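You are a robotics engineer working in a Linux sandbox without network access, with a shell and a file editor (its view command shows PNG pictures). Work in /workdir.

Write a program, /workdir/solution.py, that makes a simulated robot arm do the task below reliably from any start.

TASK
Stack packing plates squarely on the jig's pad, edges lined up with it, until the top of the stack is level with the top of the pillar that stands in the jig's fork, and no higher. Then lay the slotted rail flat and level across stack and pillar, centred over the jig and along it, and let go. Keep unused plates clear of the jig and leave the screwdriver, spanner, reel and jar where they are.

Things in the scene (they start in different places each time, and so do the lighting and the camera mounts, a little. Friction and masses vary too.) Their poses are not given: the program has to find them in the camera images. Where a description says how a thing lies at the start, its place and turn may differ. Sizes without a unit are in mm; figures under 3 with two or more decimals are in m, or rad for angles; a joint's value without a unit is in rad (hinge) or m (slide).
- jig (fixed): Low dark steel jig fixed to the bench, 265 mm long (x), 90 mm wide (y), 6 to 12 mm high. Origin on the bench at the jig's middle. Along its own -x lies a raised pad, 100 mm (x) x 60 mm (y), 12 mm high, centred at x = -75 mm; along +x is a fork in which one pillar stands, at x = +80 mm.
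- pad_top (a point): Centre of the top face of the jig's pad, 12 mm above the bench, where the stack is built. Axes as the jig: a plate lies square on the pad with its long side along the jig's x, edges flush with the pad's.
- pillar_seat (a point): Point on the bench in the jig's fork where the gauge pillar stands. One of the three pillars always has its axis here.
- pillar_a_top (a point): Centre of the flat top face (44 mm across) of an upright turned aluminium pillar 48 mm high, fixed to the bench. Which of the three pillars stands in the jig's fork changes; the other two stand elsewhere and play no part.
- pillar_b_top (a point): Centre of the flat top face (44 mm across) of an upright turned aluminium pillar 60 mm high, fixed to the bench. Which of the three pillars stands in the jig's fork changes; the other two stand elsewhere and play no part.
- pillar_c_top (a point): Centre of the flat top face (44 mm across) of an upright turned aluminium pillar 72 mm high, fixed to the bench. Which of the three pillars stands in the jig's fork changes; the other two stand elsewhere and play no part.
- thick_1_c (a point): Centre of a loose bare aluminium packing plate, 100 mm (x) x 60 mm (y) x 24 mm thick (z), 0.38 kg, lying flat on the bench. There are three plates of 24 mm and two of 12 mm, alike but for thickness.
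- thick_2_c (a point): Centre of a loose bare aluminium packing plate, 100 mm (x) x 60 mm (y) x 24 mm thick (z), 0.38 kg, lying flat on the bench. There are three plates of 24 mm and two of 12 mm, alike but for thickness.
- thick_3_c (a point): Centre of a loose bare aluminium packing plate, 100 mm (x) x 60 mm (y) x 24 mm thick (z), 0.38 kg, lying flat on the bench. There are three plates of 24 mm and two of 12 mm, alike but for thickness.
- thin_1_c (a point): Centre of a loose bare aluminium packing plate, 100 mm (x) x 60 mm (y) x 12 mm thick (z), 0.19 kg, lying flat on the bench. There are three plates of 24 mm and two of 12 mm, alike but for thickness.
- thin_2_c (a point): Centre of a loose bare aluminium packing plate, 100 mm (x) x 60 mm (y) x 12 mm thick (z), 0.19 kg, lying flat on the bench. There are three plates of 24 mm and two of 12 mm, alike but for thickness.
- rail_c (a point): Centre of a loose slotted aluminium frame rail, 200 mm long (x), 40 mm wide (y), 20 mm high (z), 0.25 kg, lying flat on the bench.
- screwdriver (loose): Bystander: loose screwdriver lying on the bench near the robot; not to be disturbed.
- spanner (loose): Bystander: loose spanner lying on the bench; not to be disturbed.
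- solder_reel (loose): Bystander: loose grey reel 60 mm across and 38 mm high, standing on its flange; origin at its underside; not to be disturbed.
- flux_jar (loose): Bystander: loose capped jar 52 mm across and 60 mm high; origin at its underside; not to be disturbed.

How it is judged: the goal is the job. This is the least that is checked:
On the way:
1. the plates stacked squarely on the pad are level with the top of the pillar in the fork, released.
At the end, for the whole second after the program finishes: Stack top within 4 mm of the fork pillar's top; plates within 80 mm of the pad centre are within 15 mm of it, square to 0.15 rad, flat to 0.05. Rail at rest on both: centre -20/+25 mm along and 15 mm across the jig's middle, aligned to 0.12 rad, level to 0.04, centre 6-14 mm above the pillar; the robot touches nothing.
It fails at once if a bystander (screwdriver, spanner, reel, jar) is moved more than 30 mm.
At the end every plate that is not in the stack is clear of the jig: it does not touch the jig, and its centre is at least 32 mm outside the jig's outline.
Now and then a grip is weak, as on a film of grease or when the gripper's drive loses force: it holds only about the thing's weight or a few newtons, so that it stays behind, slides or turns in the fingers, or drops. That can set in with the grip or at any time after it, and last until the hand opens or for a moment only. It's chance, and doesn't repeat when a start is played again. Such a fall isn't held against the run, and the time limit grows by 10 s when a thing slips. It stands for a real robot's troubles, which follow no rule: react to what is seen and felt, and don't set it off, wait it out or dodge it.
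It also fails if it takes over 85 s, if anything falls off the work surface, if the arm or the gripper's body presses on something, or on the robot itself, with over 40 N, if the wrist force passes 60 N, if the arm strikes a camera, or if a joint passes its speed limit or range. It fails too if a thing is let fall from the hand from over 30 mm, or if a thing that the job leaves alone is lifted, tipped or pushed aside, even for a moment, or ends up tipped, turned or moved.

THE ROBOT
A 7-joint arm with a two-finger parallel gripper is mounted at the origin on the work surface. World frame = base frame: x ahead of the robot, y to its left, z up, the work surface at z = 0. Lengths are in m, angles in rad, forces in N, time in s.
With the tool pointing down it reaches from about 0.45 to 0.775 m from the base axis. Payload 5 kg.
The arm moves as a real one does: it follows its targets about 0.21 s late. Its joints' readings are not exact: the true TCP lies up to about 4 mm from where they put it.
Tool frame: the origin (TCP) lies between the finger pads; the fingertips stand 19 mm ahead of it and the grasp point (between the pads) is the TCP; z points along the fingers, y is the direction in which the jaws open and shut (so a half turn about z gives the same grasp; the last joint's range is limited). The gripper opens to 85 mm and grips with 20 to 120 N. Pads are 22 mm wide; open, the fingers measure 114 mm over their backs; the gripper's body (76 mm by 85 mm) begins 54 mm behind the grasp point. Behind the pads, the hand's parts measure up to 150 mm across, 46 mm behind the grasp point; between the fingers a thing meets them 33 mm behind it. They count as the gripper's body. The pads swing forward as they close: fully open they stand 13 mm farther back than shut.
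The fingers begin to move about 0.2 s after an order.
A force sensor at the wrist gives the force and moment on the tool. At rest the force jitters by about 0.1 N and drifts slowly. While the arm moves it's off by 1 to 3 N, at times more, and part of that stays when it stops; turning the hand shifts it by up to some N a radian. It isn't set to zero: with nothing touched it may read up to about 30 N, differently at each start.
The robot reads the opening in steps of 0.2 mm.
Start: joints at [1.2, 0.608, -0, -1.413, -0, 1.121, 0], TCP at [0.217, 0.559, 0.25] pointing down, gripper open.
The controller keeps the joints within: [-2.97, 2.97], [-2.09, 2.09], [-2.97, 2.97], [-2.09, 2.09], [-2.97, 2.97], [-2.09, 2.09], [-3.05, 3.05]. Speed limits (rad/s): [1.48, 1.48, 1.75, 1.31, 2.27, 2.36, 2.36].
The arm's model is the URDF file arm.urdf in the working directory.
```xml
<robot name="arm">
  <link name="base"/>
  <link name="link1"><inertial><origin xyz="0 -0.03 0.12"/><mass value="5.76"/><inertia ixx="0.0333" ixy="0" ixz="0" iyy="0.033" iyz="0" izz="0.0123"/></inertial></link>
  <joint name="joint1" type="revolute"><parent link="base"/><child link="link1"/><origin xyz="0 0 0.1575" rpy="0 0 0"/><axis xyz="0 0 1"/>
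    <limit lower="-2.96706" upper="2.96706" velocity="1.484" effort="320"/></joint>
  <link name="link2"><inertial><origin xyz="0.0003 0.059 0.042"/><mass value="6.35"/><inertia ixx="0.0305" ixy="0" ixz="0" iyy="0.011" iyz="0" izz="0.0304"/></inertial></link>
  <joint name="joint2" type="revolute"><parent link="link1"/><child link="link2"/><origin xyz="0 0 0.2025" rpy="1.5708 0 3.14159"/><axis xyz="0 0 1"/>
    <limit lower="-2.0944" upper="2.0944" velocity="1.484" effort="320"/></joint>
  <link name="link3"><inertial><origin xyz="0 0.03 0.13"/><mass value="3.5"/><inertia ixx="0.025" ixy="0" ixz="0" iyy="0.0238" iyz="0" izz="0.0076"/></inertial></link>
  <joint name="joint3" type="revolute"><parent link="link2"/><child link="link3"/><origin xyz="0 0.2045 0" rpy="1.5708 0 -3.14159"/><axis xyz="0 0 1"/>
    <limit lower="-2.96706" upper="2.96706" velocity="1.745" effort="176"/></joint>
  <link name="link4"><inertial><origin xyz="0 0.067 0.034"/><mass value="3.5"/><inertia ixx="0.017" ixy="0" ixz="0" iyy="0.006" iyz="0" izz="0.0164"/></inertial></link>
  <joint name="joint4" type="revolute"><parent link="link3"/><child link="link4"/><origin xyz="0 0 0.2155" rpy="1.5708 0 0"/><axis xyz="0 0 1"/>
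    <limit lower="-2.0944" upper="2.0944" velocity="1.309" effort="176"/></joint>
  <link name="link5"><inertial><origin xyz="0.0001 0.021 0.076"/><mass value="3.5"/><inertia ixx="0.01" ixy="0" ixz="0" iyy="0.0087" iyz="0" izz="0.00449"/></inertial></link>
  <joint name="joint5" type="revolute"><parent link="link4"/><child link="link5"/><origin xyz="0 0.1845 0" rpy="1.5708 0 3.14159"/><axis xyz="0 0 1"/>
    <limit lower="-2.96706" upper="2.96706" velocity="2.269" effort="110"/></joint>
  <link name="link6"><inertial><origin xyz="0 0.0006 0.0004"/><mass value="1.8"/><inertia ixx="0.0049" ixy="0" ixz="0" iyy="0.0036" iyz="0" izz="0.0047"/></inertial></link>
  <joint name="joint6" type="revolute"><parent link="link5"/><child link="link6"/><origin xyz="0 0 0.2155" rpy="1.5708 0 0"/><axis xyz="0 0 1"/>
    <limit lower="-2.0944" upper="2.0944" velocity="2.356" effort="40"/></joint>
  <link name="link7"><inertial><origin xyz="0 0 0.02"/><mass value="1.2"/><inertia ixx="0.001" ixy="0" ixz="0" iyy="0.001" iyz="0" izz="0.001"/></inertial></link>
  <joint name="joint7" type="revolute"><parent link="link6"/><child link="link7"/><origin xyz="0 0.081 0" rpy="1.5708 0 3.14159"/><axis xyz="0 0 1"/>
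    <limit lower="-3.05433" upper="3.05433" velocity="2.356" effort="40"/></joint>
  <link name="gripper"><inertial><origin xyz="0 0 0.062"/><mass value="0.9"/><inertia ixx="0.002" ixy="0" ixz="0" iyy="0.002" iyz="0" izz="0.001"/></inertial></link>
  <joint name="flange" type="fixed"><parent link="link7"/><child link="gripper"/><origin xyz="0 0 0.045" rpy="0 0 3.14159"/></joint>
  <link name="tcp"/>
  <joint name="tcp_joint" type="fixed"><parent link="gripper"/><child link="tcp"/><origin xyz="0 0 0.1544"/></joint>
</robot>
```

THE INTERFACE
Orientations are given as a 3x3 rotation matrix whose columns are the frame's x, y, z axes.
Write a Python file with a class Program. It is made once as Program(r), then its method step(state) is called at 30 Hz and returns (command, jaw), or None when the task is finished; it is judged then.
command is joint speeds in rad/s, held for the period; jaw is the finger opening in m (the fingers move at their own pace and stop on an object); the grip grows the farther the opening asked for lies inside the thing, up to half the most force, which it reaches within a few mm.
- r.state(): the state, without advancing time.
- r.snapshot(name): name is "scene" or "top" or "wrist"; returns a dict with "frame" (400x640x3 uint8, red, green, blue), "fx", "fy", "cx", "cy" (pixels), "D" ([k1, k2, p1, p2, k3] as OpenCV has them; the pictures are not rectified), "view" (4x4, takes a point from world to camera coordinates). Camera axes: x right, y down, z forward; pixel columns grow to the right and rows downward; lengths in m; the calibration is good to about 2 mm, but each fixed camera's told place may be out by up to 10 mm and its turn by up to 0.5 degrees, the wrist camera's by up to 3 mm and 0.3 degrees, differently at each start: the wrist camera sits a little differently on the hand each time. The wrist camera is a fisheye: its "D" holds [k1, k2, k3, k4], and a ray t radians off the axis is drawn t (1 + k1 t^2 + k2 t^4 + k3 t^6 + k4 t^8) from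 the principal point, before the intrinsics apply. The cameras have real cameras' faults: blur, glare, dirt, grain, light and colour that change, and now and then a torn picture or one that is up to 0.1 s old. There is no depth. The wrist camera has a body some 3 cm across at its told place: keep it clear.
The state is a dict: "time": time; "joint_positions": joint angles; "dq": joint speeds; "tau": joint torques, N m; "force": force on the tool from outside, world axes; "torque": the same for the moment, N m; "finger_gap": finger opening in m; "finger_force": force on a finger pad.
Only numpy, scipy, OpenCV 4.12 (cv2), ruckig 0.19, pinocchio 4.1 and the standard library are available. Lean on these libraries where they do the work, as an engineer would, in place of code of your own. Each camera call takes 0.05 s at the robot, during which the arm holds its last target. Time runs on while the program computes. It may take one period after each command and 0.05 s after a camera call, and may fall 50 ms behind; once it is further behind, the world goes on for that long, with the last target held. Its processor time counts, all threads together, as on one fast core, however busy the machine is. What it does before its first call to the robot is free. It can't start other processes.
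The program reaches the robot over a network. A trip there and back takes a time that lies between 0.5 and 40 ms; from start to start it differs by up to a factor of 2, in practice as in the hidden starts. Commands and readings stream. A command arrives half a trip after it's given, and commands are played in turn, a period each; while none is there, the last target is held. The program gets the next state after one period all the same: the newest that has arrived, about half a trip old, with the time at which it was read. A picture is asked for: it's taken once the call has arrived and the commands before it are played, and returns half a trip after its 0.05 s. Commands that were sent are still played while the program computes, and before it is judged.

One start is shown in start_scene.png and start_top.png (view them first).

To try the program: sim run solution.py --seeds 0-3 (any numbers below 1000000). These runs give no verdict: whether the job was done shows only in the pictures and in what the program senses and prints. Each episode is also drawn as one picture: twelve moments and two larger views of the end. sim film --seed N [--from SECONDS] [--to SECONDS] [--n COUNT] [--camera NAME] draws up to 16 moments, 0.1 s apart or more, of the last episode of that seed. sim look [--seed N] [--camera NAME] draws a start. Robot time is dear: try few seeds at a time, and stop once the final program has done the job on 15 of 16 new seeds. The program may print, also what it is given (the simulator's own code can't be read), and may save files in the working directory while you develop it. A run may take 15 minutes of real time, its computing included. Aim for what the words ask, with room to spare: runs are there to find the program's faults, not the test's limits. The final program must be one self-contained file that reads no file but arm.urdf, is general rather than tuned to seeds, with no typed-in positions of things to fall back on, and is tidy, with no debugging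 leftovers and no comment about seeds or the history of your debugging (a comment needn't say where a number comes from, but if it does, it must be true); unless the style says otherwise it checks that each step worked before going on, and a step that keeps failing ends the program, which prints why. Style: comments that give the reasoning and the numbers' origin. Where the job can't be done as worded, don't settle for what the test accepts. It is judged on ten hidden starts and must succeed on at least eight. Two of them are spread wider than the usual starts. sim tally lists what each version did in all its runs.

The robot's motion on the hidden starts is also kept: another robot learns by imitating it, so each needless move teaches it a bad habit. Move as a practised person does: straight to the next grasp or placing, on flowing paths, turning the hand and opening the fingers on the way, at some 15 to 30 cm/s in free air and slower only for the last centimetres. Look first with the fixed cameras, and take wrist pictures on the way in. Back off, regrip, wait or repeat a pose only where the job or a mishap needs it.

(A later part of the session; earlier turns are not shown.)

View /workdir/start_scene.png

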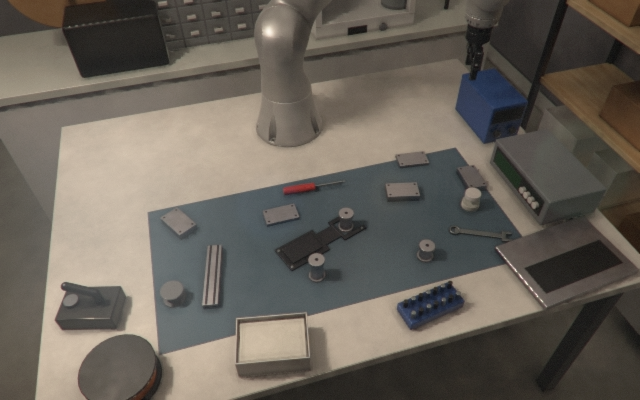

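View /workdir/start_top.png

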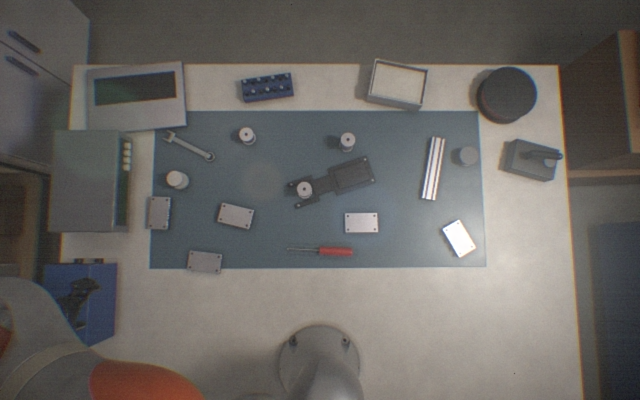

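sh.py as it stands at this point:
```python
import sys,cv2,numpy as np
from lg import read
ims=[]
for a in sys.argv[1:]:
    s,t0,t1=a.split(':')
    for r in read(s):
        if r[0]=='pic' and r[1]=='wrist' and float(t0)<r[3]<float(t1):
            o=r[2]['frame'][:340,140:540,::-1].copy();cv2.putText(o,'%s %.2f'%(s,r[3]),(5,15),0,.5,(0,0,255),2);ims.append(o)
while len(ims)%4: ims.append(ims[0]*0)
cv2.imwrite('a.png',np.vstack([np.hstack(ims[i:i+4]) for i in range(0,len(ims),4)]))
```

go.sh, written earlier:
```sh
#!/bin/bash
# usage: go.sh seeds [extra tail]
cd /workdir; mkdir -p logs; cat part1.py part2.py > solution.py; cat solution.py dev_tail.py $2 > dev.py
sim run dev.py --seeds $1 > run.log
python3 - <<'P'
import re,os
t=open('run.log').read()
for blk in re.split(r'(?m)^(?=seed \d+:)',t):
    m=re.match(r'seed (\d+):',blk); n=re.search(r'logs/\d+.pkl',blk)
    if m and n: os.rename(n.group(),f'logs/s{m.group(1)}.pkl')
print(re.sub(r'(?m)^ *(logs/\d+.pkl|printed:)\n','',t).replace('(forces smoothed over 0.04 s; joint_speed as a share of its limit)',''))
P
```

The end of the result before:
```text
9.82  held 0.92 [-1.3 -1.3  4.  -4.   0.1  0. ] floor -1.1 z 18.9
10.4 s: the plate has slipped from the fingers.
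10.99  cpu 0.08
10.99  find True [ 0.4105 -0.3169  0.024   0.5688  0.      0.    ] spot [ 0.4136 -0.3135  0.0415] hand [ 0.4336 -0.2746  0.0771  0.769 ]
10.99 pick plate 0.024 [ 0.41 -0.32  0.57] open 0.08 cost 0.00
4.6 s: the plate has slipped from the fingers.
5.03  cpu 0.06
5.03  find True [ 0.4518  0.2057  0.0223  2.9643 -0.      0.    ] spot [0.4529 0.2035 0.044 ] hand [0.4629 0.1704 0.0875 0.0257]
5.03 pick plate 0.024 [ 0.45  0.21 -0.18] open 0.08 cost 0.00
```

```bash
cd /workdir; cat > inj.py <<'E'


_Q = Program
class Program(_Q):
    """Test only: lets go of the n-th load when it is a given distance from its goal."""
    n = 0; until = -1
    def place(self, thing, to_jig):
        self.n += 1
        key = 'rail' if thing is self.rail else self.n
        for _ in super().place(thing, to_jig):
            if key in DROPS and distance(self.hand, self.seat(thing)) < DROPS[key]:
                del DROPS[key]; self.until = self.state['time'] + .3; self.w = thing.size[1]
                self.log('INJECT', self.hand[:3])
            yield
    def step(self, st):
        out = super().step(st)
        if out and st['time'] < self.until: return out[0], max(out[1], self.w + .002)
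        return out
E
(cat inj.py; echo "DROPS = {1: .22}") > i1.py; ./go.sh 20 i1.py
```

```text
seed 20: ran (29.5 s, 0.47 s of it while the program computed)
  peaks : {'wrist_N': 27.05, 'joint_speed': 0.64}
    0.00 pillar 0.072 jig [ 0.4862 -0.0984  1.2978] [(0.024, 0.41, -0.32), (0.024, 0.47, 0.18), (0.024, 0.55, 0.34), (0.012, 0.52, -0.5), (0.012, 0.41, 0.33)]
    0.00 pick plate 0.012 [0.41 0.33 1.42] open 0.08 cost 0.00
    3.58  held 0.88 [ 0.2 -1.  -7.3  3.2  0.2 -0. ] floor 0.6 z 19.9
    5.41 INJECT [0.5079 0.039  0.1263]
    5.7 s: the plate has slipped from the fingers.
    6.21  cpu 0.07
    6.21  find True [ 0.491  -0.0986  0.0209  1.0385  0.1033  0.0117] spot [ 0.5047 -0.0327  0.1219] hand [ 0.4891 -0.1145  0.109   1.3082]
    6.21 pick plate 0.012 [ 0.49 -0.1   1.04] open 0.08 cost 0.00
    8.04  held 0.42 [ 0.  -0.  -6.6 -0.   0.  -0. ] floor 0.6 z 27.9
    10.63  placed err [-0.2 -0.6 -0.   1.2] touch dz -1.3 Fmax 7
    10.63 pick plate 0.024 [ 0.41 -0.32  0.56] open 0.08 cost 0.00
    13.00  held 0.91 [ -1.5  -1.1   3.6 -12.7   0.1   0. ] floor -1.1 z 19.2
    15.60  placed err [-0.3 -0.7 -1.9 15.6] touch dz -2.4 Fmax 24
    15.60 pick plate 0.024 [0.47 0.19 0.74] open 0.08 cost 0.00
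    18.63  held 0.91 [ 0.4 -1.3  4.2  6.3  0.4  0. ] floor -0.6 z 19.2
    21.89  placed err [-0.  -0.2 -1.5  1.3] touch dz -1.8 Fmax 24
    21.89 pick rail 0.02 [ 0.63 -0.28  1.54] open 0.06 cost 0.00
    24.36  held 0.92 [ 0.3 -1.4 -2.5  8.8 -0.2  0. ] floor 0.0 z 22.5
    27.19  placed err [-0.2 -0.2 -1.1  0.4] touch dz -1.9 Fmax 20
    Done: 3 plates and the rail on the 72 mm pillar.
seed 20 drawn, picture: /workdir/pics/film_35_20.png
1 run
```

```bash
cd /workdir; python3 sh.py 20:6.1:10.7; (cat inj.py; echo "DROPS = {2: .11, 'rail': .13}") > i1.py; ./go.sh 22-23 i1.py;  (cat inj.py; echo "DROPS = {1: .26, 'rail': .05}") > i1.py; ./go.sh 24-25 i1.py
```

View /workdir/a.png

```text
seed 22: ran (40.17 s, 0.82 s of it while the program computed)
  peaks : {'wrist_N': 31.62, 'joint_speed': 0.65}
    0.00 pillar 0.06 jig [ 0.4399 -0.0511  1.6672] [(0.024, 0.41, 0.17), (0.024, 0.34, -0.28), (0.012, 0.53, 0.25), (0.012, 0.41, -0.47), (0.024, 0.49, 0.47)]
    0.00 pick plate 0.024 [0.41 0.17 0.56] open 0.08 cost 0.00
    2.88  obs plate True 0.86 meas [ 0.4 -5.2 -2.5 -5.5] doubt 1.6 z 0.100
    4.03  held 0.91 [-1.  -1.6  1.7 -1.4 -0.   0. ] floor -3.7 z 18.5
    7.09  placed err [-0.   0.7  0.5  6.6] touch dz -1.2 Fmax 25
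    7.09 pick plate 0.024 [ 0.35 -0.29 -0.51] open 0.08 cost 0.00
    9.86  held 0.93 [-0.8 -1.6  3.5  3.4 -0.   0. ] floor -2.8 z 17.6
    10.99 INJECT [ 0.3999 -0.2222  0.0857]
    11.2 s: the plate has slipped from the fingers.
    11.72  cpu 0.14
    11.72  find False [ 0.3457 -0.2852  0.0208 -0.4918 -0.     -0.    ] spot [ 0.421  -0.1895  0.0884] hand [ 0.4448 -0.1445  0.0854  1.477 ]
    13.22  cpu 0.10
    13.22  find True [ 0.45   -0.2547  0.0204  1.5318  0.      0.    ] spot [ 0.421  -0.1895  0.0884] hand [ 0.4211 -0.1893  0.1404  1.4956]
    13.22 pick plate 0.024 [ 0.45 -0.25  1.53] open 0.08 cost 0.00
    15.09  held 0.93 [-0.8 -1.6  4.1  7.6  0.1  0. ] floor -2.8 z 17.3
    17.48  placed err [-141.5  122.2  -34.8  693.9] touch dz -36.3 Fmax 26
    17.48 pick plate 0.024 [ 0.45 -0.12  1.58] open 0.08 cost 0.00
    19.90  held 0.92 [-1.1 -1.6  3.5 12.5  0.   0. ] floor -2.8 z 29.3
    21.52  placed err [ 0.2  0.3  0.2 -2.3] touch dz -1.0 Fmax 26
    21.52 pick plate 0.024 [ 0.34 -0.28 -0.78] open 0.08 cost 0.00
    24.31  held 0.93 [-5.  -1.4  2.8  8.  -0.   0. ] floor -2.8 z 18.8
    27.23  placed err [ 0.2 -0.1 -0.2  4. ] touch dz -0.3 Fmax 23
    27.23 pick rail 0.02 [ 0.57 -0.33 -0.06] open 0.06 cost 0.00
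    29.91  held 0.90 [ 0.1 -0.5 -3.4 -0.3 -0.4  0. ] floor -2.0 z 21.5
    31.34 INJECT [ 0.5175 -0.1561  0.1135]
    31.6 s: the rail has slipped from the fingers.
    32.08  cpu 0.18
    32.08  find False [ 0.575  -0.3277  0.0176 -0.0627 -0.     -0.    ] spot [ 0.4892 -0.1097  0.1145] hand [ 0.4496 -0.0591  0.1085  1.6268]
    33.68  cpu 0.12
    33.68  find True [ 0.562  -0.0781  0.0165  1.8503  0.      0.    ] spot [ 0.4892 -0.1097  0.1145] hand [ 0.4891 -0.1095  0.1503  1.6387]
    33.68 pick rail 0.02 [ 0.56 -0.08  1.85] open 0.06 cost 0.03
    35.59  held 0.90 [-0.1 -1.5 -4.6  8.7 -0.  -0. ] floor -2.0 z 22.4
    37.86  placed err [-0.  -0.1 -0.5 -0.8] touch dz -0.7 Fmax 18
    Done: 2 plates and the rail on the 60 mm pillar.
seed 23: ran (36.68 s, 0.92 s of it while the program computed)
  peaks : {'wrist_N': 20.59, 'joint_speed': 0.54}
    0.00 pillar 0.06 jig [ 0.5201 -0.0706  1.3125] [(0.024, 0.51, -0.45), (0.012, 0.47, 0.32), (0.012, 0.44, -0.34), (0.024, 0.5, 0.17), (0.024, 0.5, 0.46)]
    0.00 pick plate 0.024 [0.5  0.46 1.19] open 0.08 cost 0.00
    3.65  held 0.88 [ 0.9 -1.5  4.6  9.2  0.7 -0. ] floor 1.5 z 21.0
    8.05  placed err [ 0.4  0.4  0.4 -5.8] touch dz -1.6 Fmax 18
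    8.05 pick plate 0.024 [0.5  0.16 0.9 ] open 0.08 cost 0.00
    10.92  held 0.92 [ 0.3 -1.4  4.6  7.   0.3 -0. ] floor 1.1 z 20.5
    12.38 INJECT [ 0.5216 -0.0417  0.1141]
    12.7 s: the plate has slipped from the fingers.
    13.15  cpu 0.18
    13.15  find True [ 0.5102 -0.1241  0.0617  1.2765 -0.      0.    ] spot [ 0.5096 -0.1162  0.1021] hand [ 0.5002 -0.1507  0.0786  1.31  ]
    13.15 pick plate 0.024 [ 0.51 -0.12  1.28] open 0.08 cost 0.00
    14.95  held 0.89 [-0.3 -1.3  5.5 -2.2  0.  -0. ] floor 1.1 z 56.1
    16.68  placed err [0.1 0.  0.3 0.4] touch dz -0.9 Fmax 21
    16.68 pick rail 0.02 [ 0.58 -0.23  1.33] open 0.06 cost 0.00
    18.84  held 0.84 [ 0.6 -2.2 -1.1 11.   0.  -0. ] floor 2.0 z 23.4
    19.71 INJECT [ 0.5692 -0.1891  0.0994]
    19.9 s: the rail has shifted in the fingers.
    19.94   in hand [ 2.1 -1.4 -3.2  6.6  2.8 -1.1] 0.81
    20.0 s: the rail has slipped from the fingers.
    20.54  cpu 0.17
    20.54  find False [ 0.5802 -0.2349  0.0212  1.317  -0.     -0.    ] spot [ 0.54   -0.1114  0.115 ] hand [ 0.5183 -0.0703  0.1073  1.3015]
    22.04  cpu 0.20
    22.04  find True [ 0.6074 -0.1122  0.0213  1.1302  0.     -0.    ] spot [ 0.54   -0.1114  0.115 ] hand [ 0.5399 -0.1112  0.1503  1.3012]
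    22.04 pick rail 0.02 [ 0.61 -0.11  1.13] open 0.05 cost 0.15
    23.92  held 0.87 [ 1.2 -1.5 -3.8  4.   0.1 -0. ] floor 2.0 z 24.2
    26.27  placed err [-137.1  -95.9  -61.2   17.9] touch dz -62.1 Fmax 17
    26.27 pick plate 0.024 [ 0.5  -0.15  1.38] open 0.08 cost 0.00
    28.27  held 0.89 [ 0.4 -1.3  5.6  3.6 -0.1 -0. ] floor 2.0 z 56.0
    29.90  placed err [ 0.2 -0.1  0.3  2. ] touch dz -1.0 Fmax 18
    29.90 pick rail 0.02 [ 0.58 -0.23  1.33] open 0.05 cost 0.08
    31.87  held 0.87 [-0.2 -1.3 -1.1  2.7 -0.1  0. ] floor 2.0 z 22.6
    34.37  placed err [-0.1 -0.1 -0.8 -0.1] touch dz -1.4 Fmax 18
    Done: 2 plates and the rail on the 60 mm pillar.
seed 22 drawn, picture: /workdir/pics/film_37_22.png
seed 23 drawn, picture: /workdir/pics/film_37_23.png
2 run

seed 24: stopped at 20.61 s: the force at the wrist passed 60 N (20.61 s, 0.47 s of it while the program computed)
  peaks : {'wrist_N': 67.74, 'joint_speed': 0.46}
    0.00 pillar 0.048 jig [0.578  0.0626 1.4379] [(0.012, 0.5, 0.21), (0.024, 0.36, -0.41), (0.024, 0.31, -0.29), (0.012, 0.34, 0.27), (0.024, 0.54, 0.38)]
    0.00 pick plate 0.012 [0.5  0.21 1.12] open 0.08 cost 0.00
    3.01  obs plate True 0.86 meas [ 3.2 -5.2 -3.3 -2.4] doubt 1.6 z 0.090
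    4.10  held 0.82 [-0.6  1.3 -9.3  1.9  0.3 -0. ] floor -2.5 z 18.8
    4.10 INJECT [0.4987 0.2056 0.0188]
    4.4 s: the plate has slipped from the fingers.
    4.93  cpu 0.06
    4.93  find True [0.4964 0.2054 0.0095 1.0989 0.     0.    ] spot [0.4984 0.2054 0.0217] hand [0.5    0.203  0.0588 1.1017]
    4.93 pick plate 0.012 [0.5  0.21 1.1 ] open 0.08 cost 0.07
    6.56  held 0.82 [ 0.3  1.2 -8.7  4.8  0.2  0. ] floor -2.5 z 17.8
    8.03  obs jig True 0.53 meas [ 0.8 -5.2  3.3 10.8] doubt 1.3 z 0.080
    9.43  placed err [0.7 0.3 0.2 2.3] touch dz -1.6 Fmax 15
    9.43 pick plate 0.024 [ 0.31 -0.3   0.09] open 0.08 cost 0.00
    12.62  held 0.91 [-1.6  1.4  3.4  2.   0.   0. ] floor -2.8 z 17.7
    15.92  placed err [ 0.5 -0.1 -0.4 -0.3] touch dz -1.1 Fmax 25
    15.92 pick rail 0.02 [ 0.66 -0.24  1.35] open 0.06 cost 0.00
    18.44  held 0.93 [-1.   1.2 -3.3  2.6 -0.1  0. ] floor -2.0 z 21.3
    20.21 INJECT [0.5965 0.0272 0.1145]
    20.5 s: the rail has slipped from the fingers.
seed 25: ran (7.0 s, 0.47 s of it while the program computed)
  peaks : {'wrist_N': 17.56, 'joint_speed': 0.37}
    0.00 pillar 0.06 jig [0.4829 0.0229 1.8612] [(0.012, 0.61, 0.2), (0.024, 0.4, -0.42), (0.024, 0.36, -0.21), (0.012, 0.4, 0.21), (0.024, 0.5, 0.31)]
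    0.00 pick plate 0.024 [0.5  0.31 1.3 ] open 0.08 cost 0.00
    3.82  held 0.91 [-0.4  0.6  3.5  2.4  0.   0. ] floor -1.6 z 18.8
    4.88 INJECT [0.5301 0.2045 0.0952]
    5.1 s: the plate has slipped from the fingers.
    5.64  cpu 0.06
    5.64  find True [0.5426 0.0996 0.0222 1.6327 0.     0.    ] spot [0.5353 0.1431 0.1012] hand [0.5322 0.0621 0.1018 1.6701]
    5.64 pick plate 0.024 [0.54 0.08 1.63] open 0.07 cost 1.96
    Giving up: the fingers have no room beside the plate.
seed 24 drawn, picture: /workdir/pics/film_39_24.png
seed 25 drawn, picture: /workdir/pics/film_39_25.png
2 run
```

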